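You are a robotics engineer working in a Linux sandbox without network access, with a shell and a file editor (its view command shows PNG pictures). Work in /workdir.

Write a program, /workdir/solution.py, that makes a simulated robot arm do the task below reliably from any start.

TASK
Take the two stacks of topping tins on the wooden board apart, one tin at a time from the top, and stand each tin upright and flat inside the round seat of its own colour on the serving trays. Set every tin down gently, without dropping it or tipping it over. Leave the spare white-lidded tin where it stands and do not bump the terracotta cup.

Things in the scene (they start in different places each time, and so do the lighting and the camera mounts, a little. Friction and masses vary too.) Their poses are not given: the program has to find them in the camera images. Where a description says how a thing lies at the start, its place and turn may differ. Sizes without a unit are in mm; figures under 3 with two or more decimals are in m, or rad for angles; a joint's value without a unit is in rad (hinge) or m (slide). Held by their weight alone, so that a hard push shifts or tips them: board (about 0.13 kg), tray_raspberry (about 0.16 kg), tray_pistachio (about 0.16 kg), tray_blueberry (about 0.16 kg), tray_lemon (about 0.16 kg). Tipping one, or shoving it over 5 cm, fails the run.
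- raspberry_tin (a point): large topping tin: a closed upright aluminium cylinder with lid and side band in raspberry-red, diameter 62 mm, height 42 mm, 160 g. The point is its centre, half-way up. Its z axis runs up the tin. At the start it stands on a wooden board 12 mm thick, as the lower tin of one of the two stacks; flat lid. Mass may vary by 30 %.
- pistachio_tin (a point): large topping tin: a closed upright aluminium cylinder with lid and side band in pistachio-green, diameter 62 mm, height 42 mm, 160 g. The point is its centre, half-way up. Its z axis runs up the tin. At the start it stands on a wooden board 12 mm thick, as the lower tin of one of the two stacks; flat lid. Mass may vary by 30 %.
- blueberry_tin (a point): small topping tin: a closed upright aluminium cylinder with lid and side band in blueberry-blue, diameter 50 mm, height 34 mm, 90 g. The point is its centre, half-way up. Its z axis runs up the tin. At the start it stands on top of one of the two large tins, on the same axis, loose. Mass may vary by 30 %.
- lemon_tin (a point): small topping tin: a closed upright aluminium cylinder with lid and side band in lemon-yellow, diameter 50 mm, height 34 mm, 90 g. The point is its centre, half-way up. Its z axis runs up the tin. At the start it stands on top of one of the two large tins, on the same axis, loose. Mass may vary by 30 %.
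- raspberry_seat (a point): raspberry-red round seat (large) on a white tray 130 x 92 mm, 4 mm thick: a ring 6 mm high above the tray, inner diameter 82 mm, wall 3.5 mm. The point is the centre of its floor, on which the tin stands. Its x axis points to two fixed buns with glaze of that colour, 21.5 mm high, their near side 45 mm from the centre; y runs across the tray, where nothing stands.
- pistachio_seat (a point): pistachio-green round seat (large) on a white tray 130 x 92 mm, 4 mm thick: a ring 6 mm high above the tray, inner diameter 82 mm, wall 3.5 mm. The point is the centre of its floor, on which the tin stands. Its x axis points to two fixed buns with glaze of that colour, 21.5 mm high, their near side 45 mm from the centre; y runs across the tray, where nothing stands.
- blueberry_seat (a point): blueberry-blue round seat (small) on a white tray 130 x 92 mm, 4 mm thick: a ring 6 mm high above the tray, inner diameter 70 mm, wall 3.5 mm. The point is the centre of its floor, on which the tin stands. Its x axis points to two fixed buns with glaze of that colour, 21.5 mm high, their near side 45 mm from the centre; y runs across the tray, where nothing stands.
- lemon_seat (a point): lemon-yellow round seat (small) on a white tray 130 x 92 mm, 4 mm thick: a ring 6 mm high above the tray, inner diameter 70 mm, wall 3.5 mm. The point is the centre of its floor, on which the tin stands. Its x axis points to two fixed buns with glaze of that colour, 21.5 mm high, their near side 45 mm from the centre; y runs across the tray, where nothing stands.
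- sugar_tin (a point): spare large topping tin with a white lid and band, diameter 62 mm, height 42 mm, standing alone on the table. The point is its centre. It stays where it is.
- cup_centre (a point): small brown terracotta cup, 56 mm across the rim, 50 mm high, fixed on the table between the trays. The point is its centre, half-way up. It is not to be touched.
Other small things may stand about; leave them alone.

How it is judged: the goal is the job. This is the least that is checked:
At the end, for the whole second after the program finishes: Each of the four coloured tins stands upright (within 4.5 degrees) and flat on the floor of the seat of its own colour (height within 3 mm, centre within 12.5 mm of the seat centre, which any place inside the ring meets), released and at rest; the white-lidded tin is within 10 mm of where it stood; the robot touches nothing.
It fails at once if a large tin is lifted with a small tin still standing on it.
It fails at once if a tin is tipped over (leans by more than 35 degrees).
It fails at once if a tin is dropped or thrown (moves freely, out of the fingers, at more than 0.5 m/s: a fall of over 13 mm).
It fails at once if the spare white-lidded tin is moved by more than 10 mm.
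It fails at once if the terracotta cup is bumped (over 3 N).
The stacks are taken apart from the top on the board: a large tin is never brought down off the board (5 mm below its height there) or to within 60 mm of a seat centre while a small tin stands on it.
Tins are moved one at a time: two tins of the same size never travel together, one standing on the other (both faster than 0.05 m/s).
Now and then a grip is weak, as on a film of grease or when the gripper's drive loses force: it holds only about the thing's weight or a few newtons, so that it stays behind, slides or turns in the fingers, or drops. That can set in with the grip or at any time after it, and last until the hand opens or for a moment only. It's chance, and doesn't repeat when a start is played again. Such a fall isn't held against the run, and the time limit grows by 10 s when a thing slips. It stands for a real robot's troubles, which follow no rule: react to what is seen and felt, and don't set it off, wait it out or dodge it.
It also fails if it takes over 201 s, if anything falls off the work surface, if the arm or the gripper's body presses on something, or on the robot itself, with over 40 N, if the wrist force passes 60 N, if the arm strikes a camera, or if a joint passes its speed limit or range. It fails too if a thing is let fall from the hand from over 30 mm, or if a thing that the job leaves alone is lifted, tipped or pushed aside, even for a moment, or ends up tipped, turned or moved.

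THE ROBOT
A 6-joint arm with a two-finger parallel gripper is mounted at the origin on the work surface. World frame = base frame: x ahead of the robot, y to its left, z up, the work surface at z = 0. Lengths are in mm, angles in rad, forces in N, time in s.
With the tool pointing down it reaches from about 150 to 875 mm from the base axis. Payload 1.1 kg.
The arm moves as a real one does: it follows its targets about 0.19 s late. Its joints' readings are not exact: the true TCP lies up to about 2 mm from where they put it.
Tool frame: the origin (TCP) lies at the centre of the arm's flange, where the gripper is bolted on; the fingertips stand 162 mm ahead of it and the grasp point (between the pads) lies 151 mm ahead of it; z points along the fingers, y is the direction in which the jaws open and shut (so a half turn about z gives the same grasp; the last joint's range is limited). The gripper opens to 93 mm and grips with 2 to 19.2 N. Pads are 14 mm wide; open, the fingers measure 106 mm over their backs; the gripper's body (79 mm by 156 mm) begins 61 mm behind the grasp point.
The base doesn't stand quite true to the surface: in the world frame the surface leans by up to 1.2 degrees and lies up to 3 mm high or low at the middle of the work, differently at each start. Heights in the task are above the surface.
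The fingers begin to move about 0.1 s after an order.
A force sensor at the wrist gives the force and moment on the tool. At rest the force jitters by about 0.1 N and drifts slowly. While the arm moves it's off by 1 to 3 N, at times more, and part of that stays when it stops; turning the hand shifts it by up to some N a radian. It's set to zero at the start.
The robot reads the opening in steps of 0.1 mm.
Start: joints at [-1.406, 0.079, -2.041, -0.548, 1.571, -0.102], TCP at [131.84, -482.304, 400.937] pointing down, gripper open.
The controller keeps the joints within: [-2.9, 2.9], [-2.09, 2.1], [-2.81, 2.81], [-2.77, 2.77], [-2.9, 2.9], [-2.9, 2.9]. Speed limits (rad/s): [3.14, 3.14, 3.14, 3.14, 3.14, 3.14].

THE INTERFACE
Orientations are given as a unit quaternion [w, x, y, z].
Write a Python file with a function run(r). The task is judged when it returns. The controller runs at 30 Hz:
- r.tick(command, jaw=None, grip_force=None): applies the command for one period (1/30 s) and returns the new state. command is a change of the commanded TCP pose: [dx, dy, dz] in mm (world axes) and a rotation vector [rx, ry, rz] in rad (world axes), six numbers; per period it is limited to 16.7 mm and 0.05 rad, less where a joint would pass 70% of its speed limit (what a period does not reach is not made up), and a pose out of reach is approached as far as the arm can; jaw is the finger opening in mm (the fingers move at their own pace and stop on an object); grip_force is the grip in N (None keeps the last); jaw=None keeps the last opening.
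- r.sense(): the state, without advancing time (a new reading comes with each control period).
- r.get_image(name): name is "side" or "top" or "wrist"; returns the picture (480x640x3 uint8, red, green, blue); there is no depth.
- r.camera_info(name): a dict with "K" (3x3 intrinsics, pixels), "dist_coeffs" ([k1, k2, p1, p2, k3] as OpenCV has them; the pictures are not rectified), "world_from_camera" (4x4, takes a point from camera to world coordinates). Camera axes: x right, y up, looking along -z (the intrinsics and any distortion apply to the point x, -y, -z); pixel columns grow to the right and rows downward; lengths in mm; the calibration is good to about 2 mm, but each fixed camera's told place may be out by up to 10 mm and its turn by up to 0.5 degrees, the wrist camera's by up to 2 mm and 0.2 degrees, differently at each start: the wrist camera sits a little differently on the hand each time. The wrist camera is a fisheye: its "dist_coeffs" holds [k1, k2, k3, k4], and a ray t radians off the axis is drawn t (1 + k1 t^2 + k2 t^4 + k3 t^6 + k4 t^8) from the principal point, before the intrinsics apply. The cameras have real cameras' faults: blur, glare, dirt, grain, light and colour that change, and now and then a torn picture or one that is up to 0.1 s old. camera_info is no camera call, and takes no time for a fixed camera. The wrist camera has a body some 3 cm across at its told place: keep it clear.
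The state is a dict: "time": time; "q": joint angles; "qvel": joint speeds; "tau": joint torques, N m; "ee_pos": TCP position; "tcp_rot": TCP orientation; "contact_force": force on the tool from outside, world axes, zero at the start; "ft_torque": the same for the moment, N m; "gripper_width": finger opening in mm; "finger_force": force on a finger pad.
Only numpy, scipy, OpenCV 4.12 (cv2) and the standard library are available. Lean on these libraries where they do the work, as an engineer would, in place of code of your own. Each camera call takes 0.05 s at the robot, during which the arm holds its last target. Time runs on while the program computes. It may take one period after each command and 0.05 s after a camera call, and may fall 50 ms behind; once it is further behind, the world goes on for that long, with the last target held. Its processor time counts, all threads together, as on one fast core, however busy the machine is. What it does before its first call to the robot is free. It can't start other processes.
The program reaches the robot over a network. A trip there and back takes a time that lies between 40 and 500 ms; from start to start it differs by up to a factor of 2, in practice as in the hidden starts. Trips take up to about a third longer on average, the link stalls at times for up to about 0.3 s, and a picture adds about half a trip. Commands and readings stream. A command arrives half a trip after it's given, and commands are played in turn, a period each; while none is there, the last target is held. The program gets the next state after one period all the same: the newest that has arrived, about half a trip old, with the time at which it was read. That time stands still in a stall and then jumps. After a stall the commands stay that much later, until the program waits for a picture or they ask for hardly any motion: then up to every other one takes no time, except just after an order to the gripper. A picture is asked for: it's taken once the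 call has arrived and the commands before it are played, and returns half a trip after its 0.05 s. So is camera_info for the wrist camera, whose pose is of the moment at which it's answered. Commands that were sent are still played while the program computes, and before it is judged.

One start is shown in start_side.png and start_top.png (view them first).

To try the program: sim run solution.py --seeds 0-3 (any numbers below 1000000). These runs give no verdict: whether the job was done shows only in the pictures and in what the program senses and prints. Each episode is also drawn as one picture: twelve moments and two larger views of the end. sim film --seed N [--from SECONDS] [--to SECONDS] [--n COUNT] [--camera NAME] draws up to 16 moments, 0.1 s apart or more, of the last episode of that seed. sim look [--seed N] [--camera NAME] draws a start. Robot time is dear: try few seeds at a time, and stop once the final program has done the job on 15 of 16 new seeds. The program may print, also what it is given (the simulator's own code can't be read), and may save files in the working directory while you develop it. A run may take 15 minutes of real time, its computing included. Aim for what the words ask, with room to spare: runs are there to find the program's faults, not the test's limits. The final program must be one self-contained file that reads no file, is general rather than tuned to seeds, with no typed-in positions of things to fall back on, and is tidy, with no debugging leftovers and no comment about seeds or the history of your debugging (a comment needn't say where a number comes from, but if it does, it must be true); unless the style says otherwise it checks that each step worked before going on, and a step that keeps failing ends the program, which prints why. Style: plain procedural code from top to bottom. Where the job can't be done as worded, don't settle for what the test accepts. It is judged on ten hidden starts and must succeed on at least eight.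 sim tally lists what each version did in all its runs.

View /workdir/start_side.png

View /workdir/start_top.png

```bash
cd /workdir; ls -la; sim --help; sim run --help; sim look --help; sim film --help; nproc; python3 -c "import sys;print(sys.version)"
```

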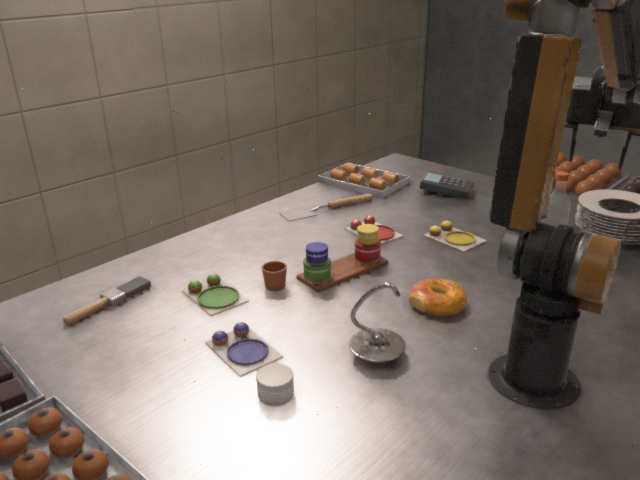

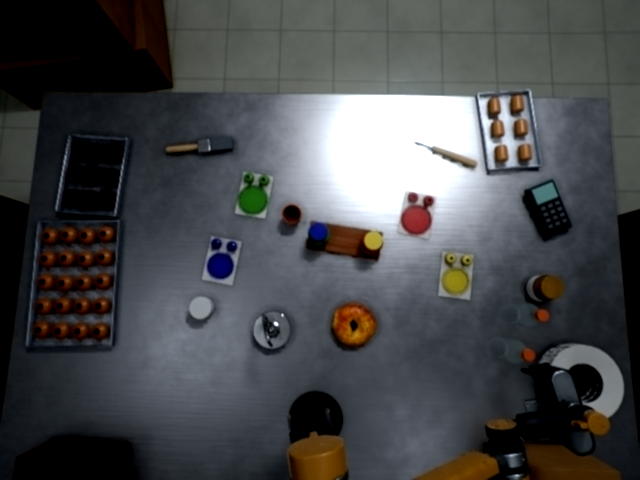

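```text
total 712
drwxr-xr-x  3 agent agent   4096 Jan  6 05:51 .
drwxr-xr-x 23 root  root    4096 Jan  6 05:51 ..
drwxr-xr-x  2 agent agent   4096 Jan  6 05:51 pics
-rw-r--r--  1 agent agent 416160 Jan  1  1970 start_side.png
-rw-r--r--  1 agent agent 298146 Jan  1  1970 start_top.png
usage: sim [-h] {run,look,film,tally} ...

positional arguments:
  {run,look,film,tally}

options:
  -h, --help            show this help message and exit
usage: sim run [-h] [--seeds SEEDS] [--film] program

positional arguments:
  program

options:
  -h, --help     show this help message and exit
  --seeds SEEDS
  --film
usage: sim look [-h] [--seed SEED] [--camera CAMERA]

options:
  -h, --help       show this help message and exit
  --seed SEED
  --camera CAMERA
usage: sim film [-h] [--seed SEED] [--from START] [--to STOP] [--n N]
                [--camera CAMERA]

options:
  -h, --help       show this help message and exit
  --seed SEED
  --from START
  --to STOP
  --n N
  --camera CAMERA
4
3.13.15 (main, Aug  5 2026, 12:25:43) [GCC 15.3.0]
```

```bash
cd /workdir; for s in 1 2 3 4 5 6; do sim look --seed $s --camera top;  sim look --seed $s --camera side; done; sim look --seed 1 --camera wrist; ls pics; python3 -c "import cv2,scipy,numpy;print(cv2.__version__,scipy.__version__,numpy.__version__)"; sim tally
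```

```text
picture: /workdir/pics/look_1.png
picture: /workdir/pics/look_2.png
picture: /workdir/pics/look_3.png
picture: /workdir/pics/look_4.png
picture: /workdir/pics/look_5.png
picture: /workdir/pics/look_6.png
picture: /workdir/pics/look_7.png
picture: /workdir/pics/look_8.png
picture: /workdir/pics/look_9.png
picture: /workdir/pics/look_10.png
picture: /workdir/pics/look_11.png
picture: /workdir/pics/look_12.png
picture: /workdir/pics/look_13.png
look_1.png
look_10.png
look_11.png
look_12.png
look_13.png
look_2.png
look_3.png
look_4.png
look_5.png
look_6.png
look_7.png
look_8.png
look_9.png
4.12.0 1.16.1 2.3.5
no runs yet
```

```bash
cd /workdir; python3 -c "
import cv2,numpy as np
I=[cv2.imread(f'pics/look_{i}.png') for i in range(1,13)]
print(I[0].shape)
cv2.imwrite('m_top.png',np.vstack([np.hstack(I[0:6:2]),np.hstack(I[6:12:2])]))
cv2.imwrite('m_side.png',np.vstack([np.hstack(I[1:6:2]),np.hstack(I[7:12:2])]))"
```

View /workdir/m_top.png

View /workdir/m_side.png

View /workdir/pics/look_13.png

```text
(480, 640, 3)
```

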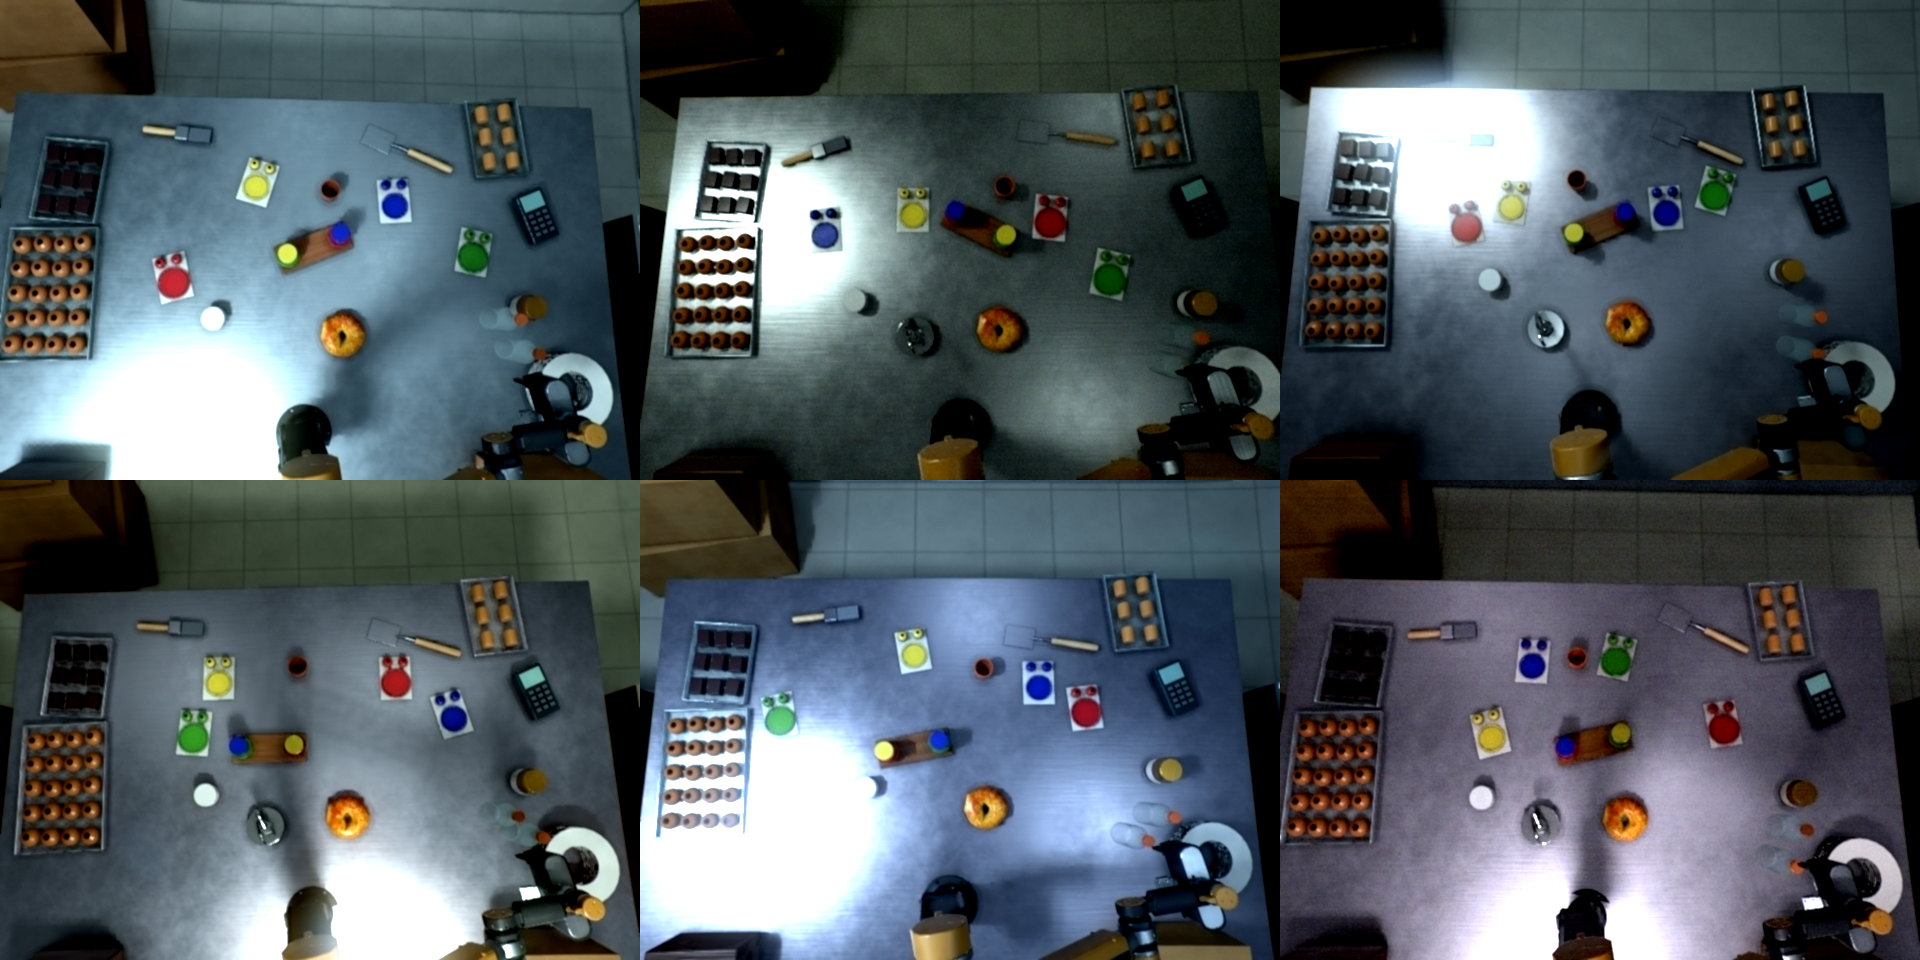

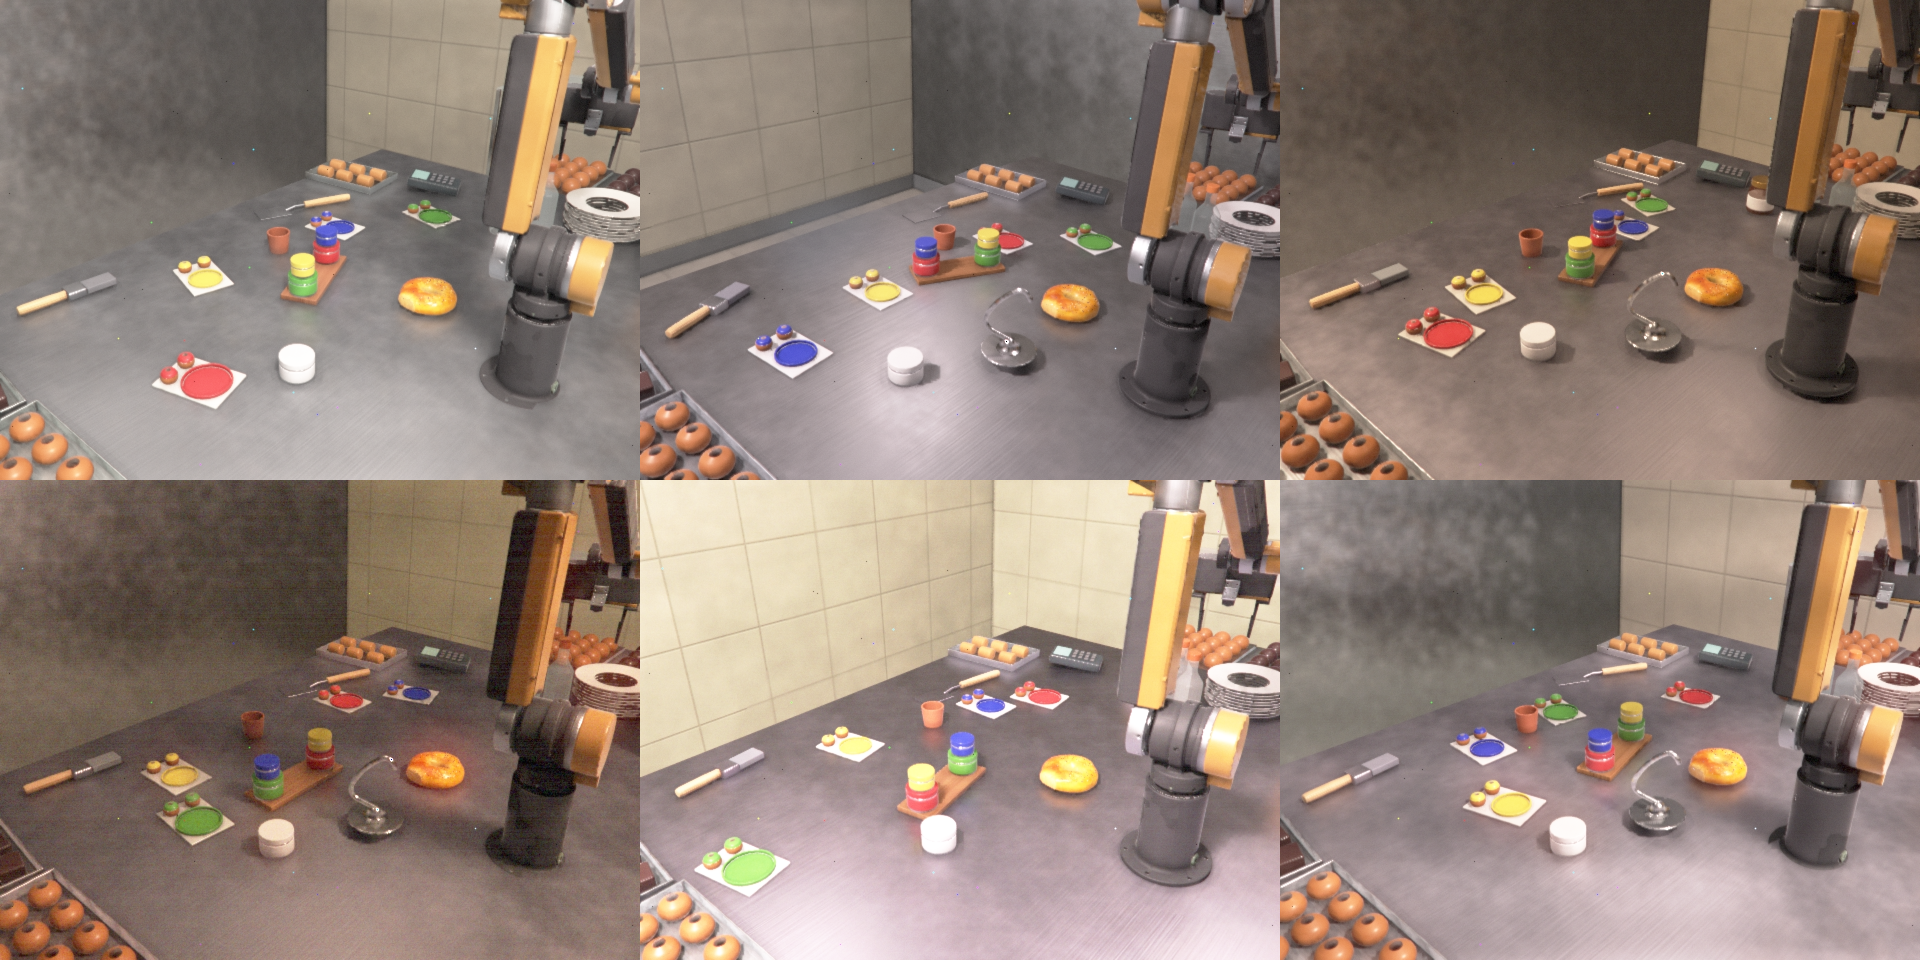

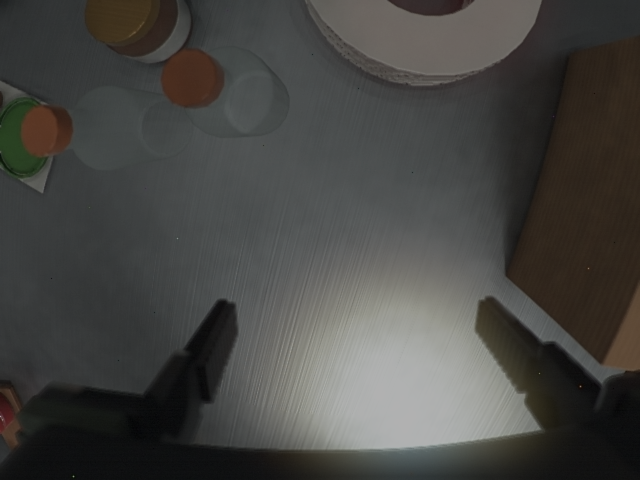

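```bash
cd /workdir; mkdir -p dev; cat > dev/p0.py <<'E'
import numpy as np
np.set_printoptions(precision=4,suppress=True,linewidth=150)
def run(r):
    s=r.sense(); print(s)
    for n in ['top','side','wrist']:
        c=r.camera_info(n); print(n,{k:np.array(v) for k,v in c.items()}, r.sense()['time'])
    for n in ['top','side','wrist']:
        r.get_image(n); print(r.sense()['time'])
    for i in range(40):
        s=r.tick([0,0,3 if i<15 else 0,0,0,0],jaw=50); print(round(s['time'],3),np.array(s['ee_pos']),s['gripper_width'],np.array(s['contact_force']),s['finger_force'])
E
time sim run dev/p0.py --seeds 1
```

```text
seed 1: ran (5.03 s)
  peaks (forces smoothed over 0.04 s; joint_speed as a share of its limit): {'wrist_N': 0.4, 'joint_speed': 0.08}
  printed:
    {'time': 0.0, 'q': array([-1.4063,  0.0789, -2.0417, -0.5476,  1.5708, -0.1023]), 'qvel': array([-0.0007, -0.0031, -0.0025, -0.0007,  0.0041,  0.0028]), 'tau': array([  0.2108, -12.3442,   8.5457,  -1.7033,   0.0549,   0.0436]), 'ee_pos': array([ 131.7881, -482.0273,  400.1477]), 'tcp_rot': array([-0.0007,  0.7949, -0.6068, -0.0008]), 'contact_force': array([0., 0., 0.]), 'ft_torque': array([0.0141, 0.0094, 0.0053]), 'finger_force': 0.0, 'gripper_width': 93.093}
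    top {'K': array([[427.7067,   0.    , 319.5   ],
           [  0.    , 427.7067, 239.5   ],
           [  0.    ,   0.    ,   1.    ]]), 'dist_coeffs': array([-0.05,  0.06,  0.  ,  0.  ,  0.  ]), 'world_from_camera': array([[   0.0147,    0.9887,   -0.1494,  334.0872],
           [  -0.9996,    0.0183,    0.0224,    2.0925],
           [   0.0249,    0.149 ,    0.9885, 1196.8879],
           [   0.    ,    0.    ,    0.    ,    1.    ]])} 0.0
    side {'K': array([[606.3,   0. , 316.5],
           [  0. , 606.3, 245. ],
           [  0. ,   0. ,   1. ]]), 'dist_coeffs': array([0.0227, 0.    , 0.    , 0.    , 0.    ]), 'world_from_camera': array([[  -0.7408,    0.3167,   -0.5924, -279.94  ],
           [  -0.6716,   -0.3335,    0.6616,  840.8539],
           [   0.012 ,    0.888 ,    0.4598,  678.6748],
           [   0.    ,    0.    ,    0.    ,    1.    ]])} 0.0
    wrist {'K': array([[419.3,   0. , 319.5],
           [  0. , 419. , 239.5],
           [  0. ,   0. ,   1. ]]), 'dist_coeffs': array([-0.012,  0.   ,  0.   ,  0.   ]), 'world_from_camera': array([[  -0.9647,    0.2541,    0.0688,  164.649 ],
           [  -0.2632,   -0.9309,   -0.2531, -542.9385],
           [  -0.0003,   -0.2623,    0.965 ,  379.3644],
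           [   0.    ,    0.    ,    0.    ,    1.    ]])} 0.1917
    0.7667
    1.3917
    2.0083
    2.033 [ 131.7817 -481.9879  400.2698] 93.093 [0.0569 0.0154 0.0518] 0.0
    2.067 [ 131.7809 -481.9886  400.2701] 93.093 [-0.1168  0.0408  0.0339] 0.0
    2.1 [ 131.7812 -481.988   400.2688] 93.093 [0.0294 0.0461 0.2396] 0.0
    2.125 [ 131.7821 -481.9879  400.2694] 93.093 [ 0.0496 -0.0486  0.0585] 0.0
    2.158 [ 131.7826 -481.9879  400.2702] 93.093 [-0.0298 -0.0611 -0.0007] 0.0
    2.2 [ 131.7808 -481.9883  400.2694] 93.093 [ 0.0077 -0.0507  0.0583] 0.0
    2.233 [ 131.7814 -481.9882  400.2696] 93.093 [ 0.012  -0.0333  0.0317] 0.0
    2.275 [ 131.7804 -481.9883  400.2684] 93.093 [0.0218 0.0052 0.0597] 0.0
    2.308 [ 131.7816 -481.988   400.2705] 93.093 [0.0229 0.0507 0.0635] 0.0
    2.342 [ 131.7824 -481.9884  400.2701] 93.093 [-0.1151  0.0035  0.0189] 0.0
    2.367 [ 131.7821 -481.9877  400.2701] 93.093 [ 0.0674 -0.0328 -0.0286] 0.0
    2.4 [ 131.7818 -481.9876  400.2696] 93.093 [-0.1091  0.0052  0.1047] 0.0
    2.442 [ 131.776  -481.9625  400.3081] 93.093 [-0.1184  0.0175 -0.0957] 0.0
    2.458 [ 131.7688 -481.9188  400.3893] 93.093 [-0.0703 -0.0471 -0.1872] 0.0
    2.492 [ 131.7551 -481.8367  400.848 ] 90.94800000000001 [-0.0015  0.3262 -0.5323] 0.0
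    2.525 [ 131.7546 -481.8333  401.9872] 84.94200000000001 [-0.1983  0.4803 -0.2564] 0.0
    2.567 [ 131.7715 -481.9237  404.2851] 74.789 [ 0.1141  0.3302 -0.7368] 0.0
    2.6 [ 131.7864 -482.0181  406.5985] 65.637 [-0.1152  0.5132 -0.3029] 0.0
    2.633 [ 131.8003 -482.1013  409.1785] 57.915 [0.1483 0.3377 0.007 ] 0.0
    2.675 [ 131.8137 -482.1784  412.6359] 53.339000000000006 [0.308  0.0828 0.1694] 0.0
    2.7 [ 131.8195 -482.2116  414.7843] 51.909000000000006 [ 0.0679 -0.1061  0.1803] 0.0
    2.733 [ 131.8244 -482.2459  417.6971] 50.908 [-0.1996  0.0655  0.0153] 0.0
    2.767 [ 131.8281 -482.2699  420.6388] 50.479000000000006 [-0.2377  0.2319  0.1148] 0.0
    2.8 [ 131.8319 -482.2879  423.596 ] 50.193000000000005 [-0.0537  0.2051  0.2603] 0.0
    2.833 [ 131.8347 -482.3028  426.5577] 50.050000000000004 [ 0.1698  0.2401 -0.0004] 0.0
    2.858 [ 131.8367 -482.3133  428.7815] 50.050000000000004 [ 0.3692  0.3379 -0.4345] 0.0
    2.9 [ 131.8386 -482.3289  432.4897] 50.050000000000004 [-0.3283  0.3727 -0.1421] 0.0
    2.933 [ 131.8406 -482.3405  435.4511] 50.050000000000004 [-0.3413  0.1798  0.3576] 0.0
    2.967 [ 131.8445 -482.3525  438.247 ] 50.050000000000004 [-0.39    0.1719  0.3264] 0.0
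    2.992 [ 131.8423 -482.3542  440.0633] 50.050000000000004 [-0.2669  0.0134  0.1843] 0.0
    3.025 [ 131.8416 -482.3374  441.972 ] 50.050000000000004 [ 0.2791 -0.1188  0.5206] 0.0
    3.067 [ 131.8354 -482.3013  443.5358] 50.050000000000004 [-0.0425  0.2108  0.3279] 0.0
    3.1 [ 131.8303 -482.275   444.273 ] 50.050000000000004 [-0.0664  0.2622  0.1344] 0.0
    3.142 [ 131.8269 -482.2579  444.7872] 50.050000000000004 [0.1224 0.358  0.0303] 0.0
    3.175 [ 131.8273 -482.2571  445.0167] 50.050000000000004 [ 0.1921  0.2686 -0.057 ] 0.0
    3.2 [ 131.8278 -482.264   445.1306] 50.050000000000004 [ 0.286   0.36   -0.1258] 0.0
    3.225 [ 131.8311 -482.2727  445.2158] 50.050000000000004 [ 0.3045  0.2726 -0.1295] 0.0
    3.258 [ 131.831  -482.2871  445.3073] 50.050000000000004 [ 0.2957  0.2961 -0.1093] 0.0
    3.3 [ 131.8337 -482.3023  445.4014] 50.050000000000004 [ 0.0204  0.1247 -0.0836] 0.0
    3.325 [ 131.8347 -482.3092  445.4535] 50.050000000000004 [ 0.0832  0.3015 -0.056 ] 0.0
seed 1 drawn, picture: /workdir/pics/film_1_1.png
1 run

real	0m33.074s
user	0m0.099s
sys	0m0.034s
```

```bash
cd /workdir; mkdir -p looks; time for s in $(seq 10 33); do p=$(sim look --seed $s --camera top | sed 's/picture: //'); cp $p looks/top_$s.png; done; for s in 1 2 3 4 5 6; do cp pics/look_$((2*s-1)).png looks/top_$s.png; done; python3 -c "
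import cv2,numpy as np
I=[cv2.imread(f'looks/top_{i}.png')[80:400,90:570] for i in range(10,34)]
cv2.imwrite('m_top.png',np.vstack([np.hstack(I[k:k+4]) for k in range(0,24,4)]))"
```

View /workdir/m_top.png

```text

real	4m10.949s
user	0m2.455s
sys	0m1.197s
```

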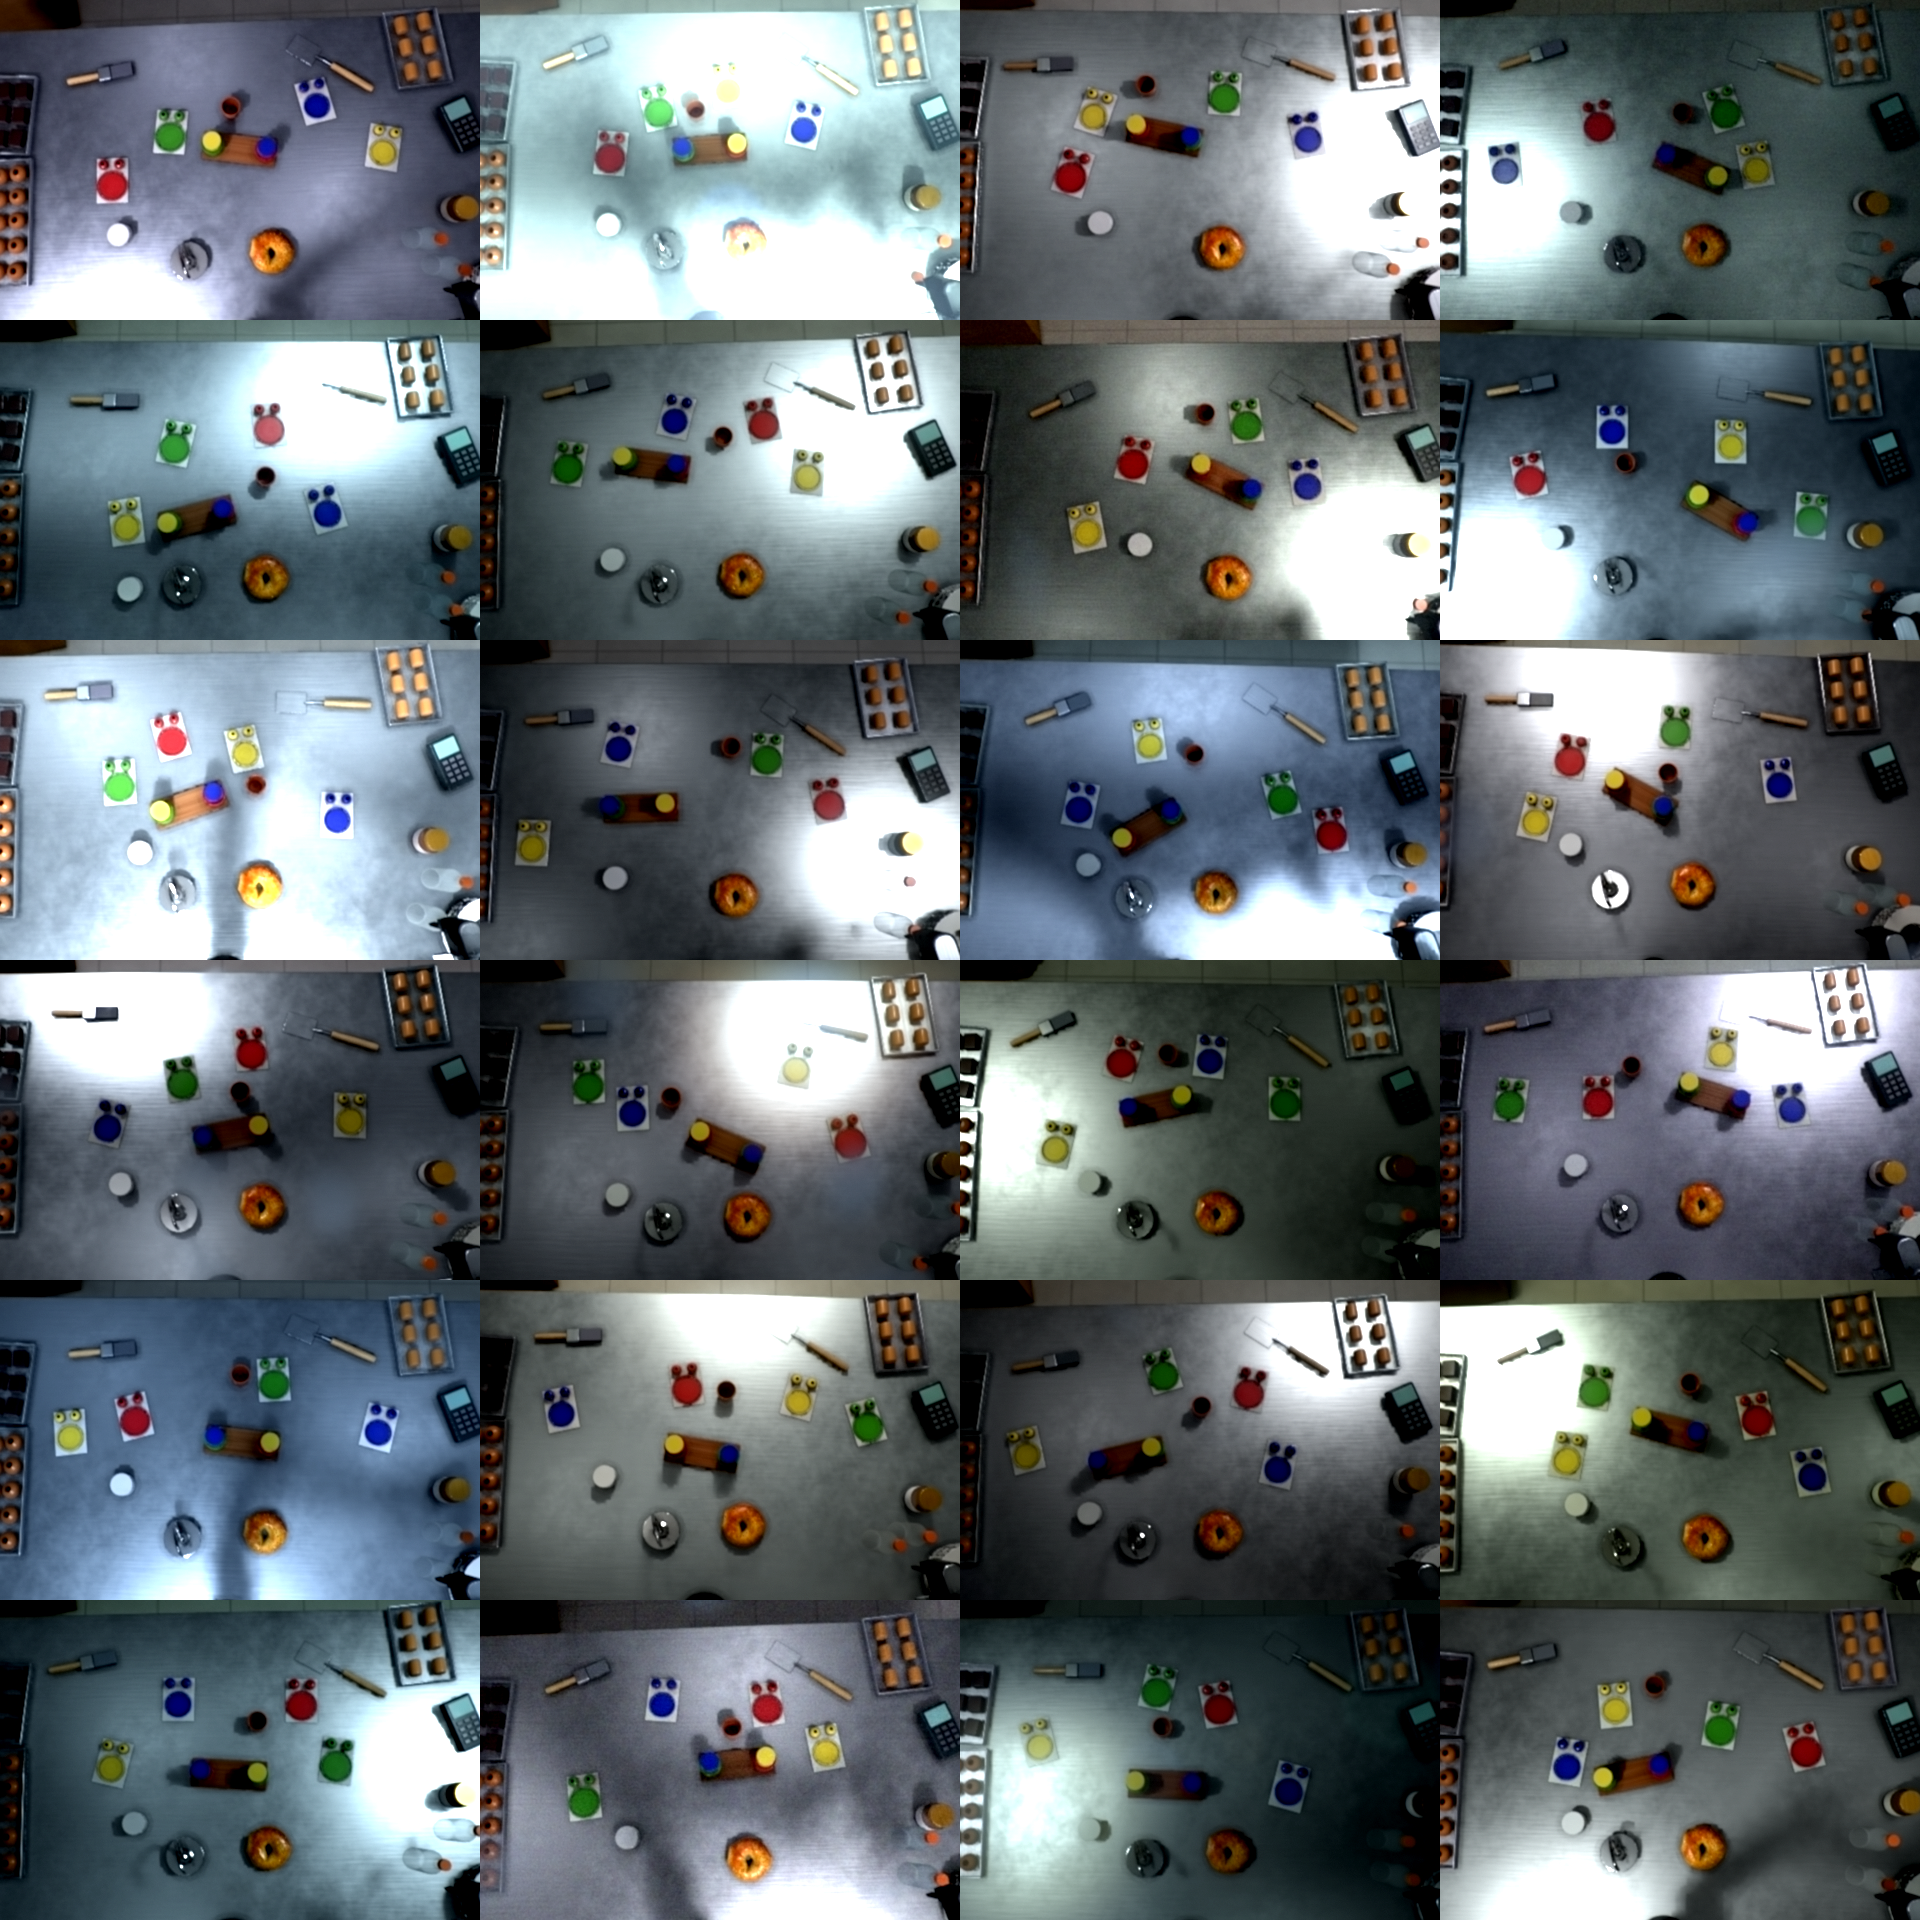

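```bash
cd /workdir; cat > dev/base.py <<'E'
import numpy as np, cv2
from scipy.spatial.transform import Rotation as Rot
np.set_printoptions(precision=2,suppress=True,linewidth=170)
HUE={'raspberry':355,'pistachio':110,'blueberry':232,'lemon':55}
def project(v,P):
    T=v['T']; c=((P.reshape(-1,3)-T[:3,3])@T[:3,:3])*[1,-1,-1]
    rho=np.hypot(c[:,0],c[:,1])+1e-9; k=v['d']
    if v['fish']:
        t=np.arctan2(rho,c[:,2]); t2=t*t; rd=t*(1+t2*(k[0]+t2*(k[1]+t2*(k[2]+t2*k[3]))))
    else:
        t=rho/c[:,2]; t2=t*t; rd=t*(1+t2*(k[0]+t2*(k[1]+t2*k[4])))
    K=v['K']; uv=c[:,:2]*(rd/rho)[:,None]*[K[0,0],K[1,1]]+K[:2,2]
    return uv.reshape(P.shape[:-1]+(2,))
def view(r,n):
    im=r.get_image(n); c=r.camera_info(n)
    return dict(im=im,K=np.array(c['K']),d=np.array(c['dist_coeffs']),T=np.array(c['world_from_camera']),fish=n=='wrist')
def cmap(im,name):
    f=cv2.GaussianBlur(im,(0,0),.8).astype(np.float32)
    g=f[::8,::8].reshape(-1,3); g=g[(g.max(1)<240)&(g.min(1)>15)]
    w=np.median(g/g.mean(1,keepdims=True),0)
    hsv=cv2.cvtColor((f/w).astype(np.float32),cv2.COLOR_RGB2HSV)
    dh=np.abs((hsv[...,0]-HUE[name]+180)%360-180)
    tol={'raspberry':14,'pistachio':35,'blueberry':25,'lemon':14}[name]
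    return np.clip(2-dh/tol*1.3,0,1)*np.clip((hsv[...,1]*hsv[...,2]/(hsv[...,2]+10)-.12)/.2,0,1)
X=np.arange(280,860,3.);Y=np.arange(-560,560,3.)
def find(v,name,R,z):
    G=np.stack(np.meshgrid(X,Y,[z],indexing='ij'),-1)[:,:,0]
    uv=project(v,G).astype(np.float32)
    m=cv2.remap(cmap(v['im'],name).astype(np.float32),uv[...,0],uv[...,1],cv2.INTER_LINEAR)
    a=np.arange(-20,21)*3.; d=np.hypot(*np.meshgrid(a,a))
    i=(d<R-2)*1.; o=((d>R+3)&(d<R+13))*1.
    s=cv2.filter2D(m,-1,i/i.sum()-o/o.sum())
    out=[]
    for _ in range(2):
        a,b=np.unravel_index(s.argmax(),s.shape); out.append((X[a],Y[b],s[a,b])); s[max(a-15,0):a+15,max(b-15,0):b+15]=-1
    return np.array(out)
TG=[('raspberry',44.5,8),('pistachio',44.5,8),('blueberry',38.5,8),('lemon',38.5,8),('blueberry',25,88),('lemon',25,88)]
E
cat > dev/t1.py <<'E'
exec(open('dev/base.py').read())
import glob
T=np.array([[0.0147,0.9887,-0.1494,334.0872],[-0.9996,0.0183,0.0224,2.0925],[0.0249,0.149,0.9885,1196.8879],[0,0,0,1]])
K=np.array([[427.7,0,319.5],[0,427.7,239.5],[0,0,1]])
for f in sorted(glob.glob('looks/top*')):
    v=dict(im=cv2.imread(f)[...,::-1].copy(),K=K,d=[-.05,.06,0,0,0],T=T,fish=False)
    print(f[10:-4].ljust(3),' | '.join('%4d %4d %.2f %.2f'%(*o[0],o[1,2]) for o in [find(v,*t) for t in TG]))
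E
python3 dev/t1.py
```

```text
1    382  376 0.61 0.50 |  472 -461 0.80 0.44 |  616 -239 0.99 0.65 |  469   64 0.84 0.84 |  529  -80 0.91 0.50 |  448   55 0.64 0.48
10   436  301 0.82 0.56 |  577  145 0.80 0.45 |  676 -275 0.98 0.58 |  562   28 0.86 0.52 |  544 -125 0.92 0.51 |  559   28 0.63 0.48
11   514  256 0.83 0.38 |  646  124 0.87 0.24 |  604 -293 0.97 0.66 |  571 -101 0.38 0.07 |  535   52 0.94 0.53 |  556  -95 0.58 0.11
12   457  307 0.71 0.51 |  694 -122 0.83 0.43 |  580 -362 0.97 0.69 |  634  253 0.87 0.60 |  565  -23 0.90 0.49 |  601  127 0.92 0.48
13   601  175 0.68 0.53 |  652 -185 0.77 0.46 |  472  433 0.82 0.66 |  487 -269 0.84 0.74 |  520  -14 0.94 0.66 |  466 -149 0.74 0.51
14   658 -134 0.69 0.37 |  601  133 0.84 0.41 |  421 -299 0.94 0.56 |  394  142 0.82 0.74 |  424   -5 0.97 0.49 |  388  142 0.71 0.44
15   676 -176 0.75 0.50 |  538  376 0.81 0.45 |  682   79 0.94 0.53 |  526 -302 0.94 0.73 |  544   67 0.95 0.48 |  562  211 0.81 0.48
16   553  136 0.66 0.53 |  673 -185 0.84 0.43 |  502 -359 0.97 0.69 |  361  256 0.77 0.57 |  481 -188 0.89 0.49 |  553  -47 0.91 0.47
17   502  367 0.69 0.51 |  406 -425 0.79 0.42 |  649  142 0.95 0.71 |  469 -101 0.81 0.79 |  397 -236 0.78 0.48 |  472 -101 0.66 0.45
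18   682  142 0.85 0.41 |  544  286 0.88 0.35 |  463 -329 0.96 0.51 |  478  163 0.91 0.81 |  529   22 0.95 0.53 |  280 -119 0.58 0.55
19   505 -362 0.80 0.48 |  631 -185 0.82 0.46 |  655  238 0.97 0.82 |  367  463 0.64 0.51 |  484  238 0.68 0.49 |  496   97 0.90 0.60
2    562 -275 0.54 0.52 |  406 -443 0.58 0.46 |  520  352 0.96 0.74 |  580  109 0.88 0.76 |  583  -11 0.83 0.52 |  520 -149 0.67 0.49
20   418 -425 0.71 0.50 |  520 -287 0.80 0.42 |  481  286 0.87 0.66 |  667   91 0.81 0.49 |  475   25 0.73 0.62 |  400  157 0.93 0.45
21   619  262 0.85 0.41 |  712  -38 0.83 0.44 |  562 -338 0.95 0.62 |  442  349 0.64 0.55 |  484   -8 0.98 0.49 |  556  127 0.96 0.45
22   706  -83 0.71 0.46 |  613  112 0.80 0.46 |  484  316 0.91 0.71 |  505 -113 0.52 0.49 |  457   46 0.87 0.58 |  493 -104 0.93 0.52
23   454 -425 0.86 0.41 |  601  322 0.74 0.51 |  526  193 0.95 0.53 |  658 -269 0.80 0.52 |  412 -134 0.99 0.50 |  475    7 0.95 0.53
24   673  172 0.72 0.50 |  562 -296 0.70 0.49 |  685  -80 0.88 0.58 |  424  346 0.95 0.78 |  535  139 0.98 0.47 |  571   -2 0.76 0.49
25   559  178 0.85 0.39 |  547  427 0.73 0.52 |  550 -374 0.96 0.51 |  619  -80 0.78 0.67 |  562 -212 0.95 0.53 |  607  -71 0.77 0.44
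26   559  244 0.72 0.59 |  676 -149 0.82 0.42 |  544 -449 0.98 0.72 |  511  424 0.87 0.51 |  514   19 0.73 0.52 |  505 -134 0.89 0.48
27   655   43 0.77 0.46 |  559 -479 0.76 0.44 |  580  397 0.92 0.62 |  628 -278 0.84 0.49 |  463  -74 0.97 0.49 |  493   73 0.90 0.46
28   649 -191 0.80 0.67 |  697   55 0.80 0.46 |  433 -272 0.87 0.58 |  493   76 0.69 0.66 |  442  220 0.96 0.49 |  484   76 0.85 0.51
29   571 -272 0.67 0.35 |  646  190 0.84 0.44 |  415 -428 0.91 0.59 |  448  259 0.85 0.77 |  529  -95 0.96 0.47 |  562   52 0.73 0.46
3    541  352 0.89 0.33 |  646 -353 0.68 0.51 |  595 -215 0.94 0.66 |  601  226 0.80 0.80 |  580  -92 0.87 0.49 |  523   43 0.73 0.50
30   670 -227 0.56 0.52 |  502 -323 0.85 0.41 |  673  127 0.95 0.71 |  484  307 0.82 0.81 |  475   58 0.83 0.47 |  475  -95 0.69 0.47
31   664 -188 0.83 0.42 |  388  319 0.78 0.47 |  670  115 0.98 0.74 |  535 -185 0.66 0.62 |  499  -20 0.86 0.49 |  520 -173 0.92 0.42
32   658 -107 0.61 0.58 |  706   73 0.84 0.43 |  427 -302 0.78 0.68 |  448  118 0.72 0.37 |  442  -32 0.86 0.58 |  430  115 0.63 0.34
33   541 -413 0.61 0.49 |  601 -167 0.78 0.47 |  487  262 0.96 0.55 |  460  157 0.87 0.70 |  493    1 0.98 0.48 |  463  151 0.61 0.44
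4    625 -242 0.83 0.44 |  454  328 0.78 0.49 |  523 -407 0.97 0.66 |  610  265 0.65 0.53 |  433  190 0.94 0.49 |  439   46 0.94 0.44
5    541 -386 0.81 0.43 |  502  478 0.82 0.38 |  610 -251 0.96 0.60 |  430  184 0.54 0.51 |  451   31 0.85 0.52 |  421  175 0.91 0.44
6    493 -380 0.70 0.62 |  682  -68 0.73 0.51 |  667  172 0.98 0.49 |  472  -83 0.82 0.63 |  436   67 0.93 0.49 |  469  -83 0.69 0.44
```

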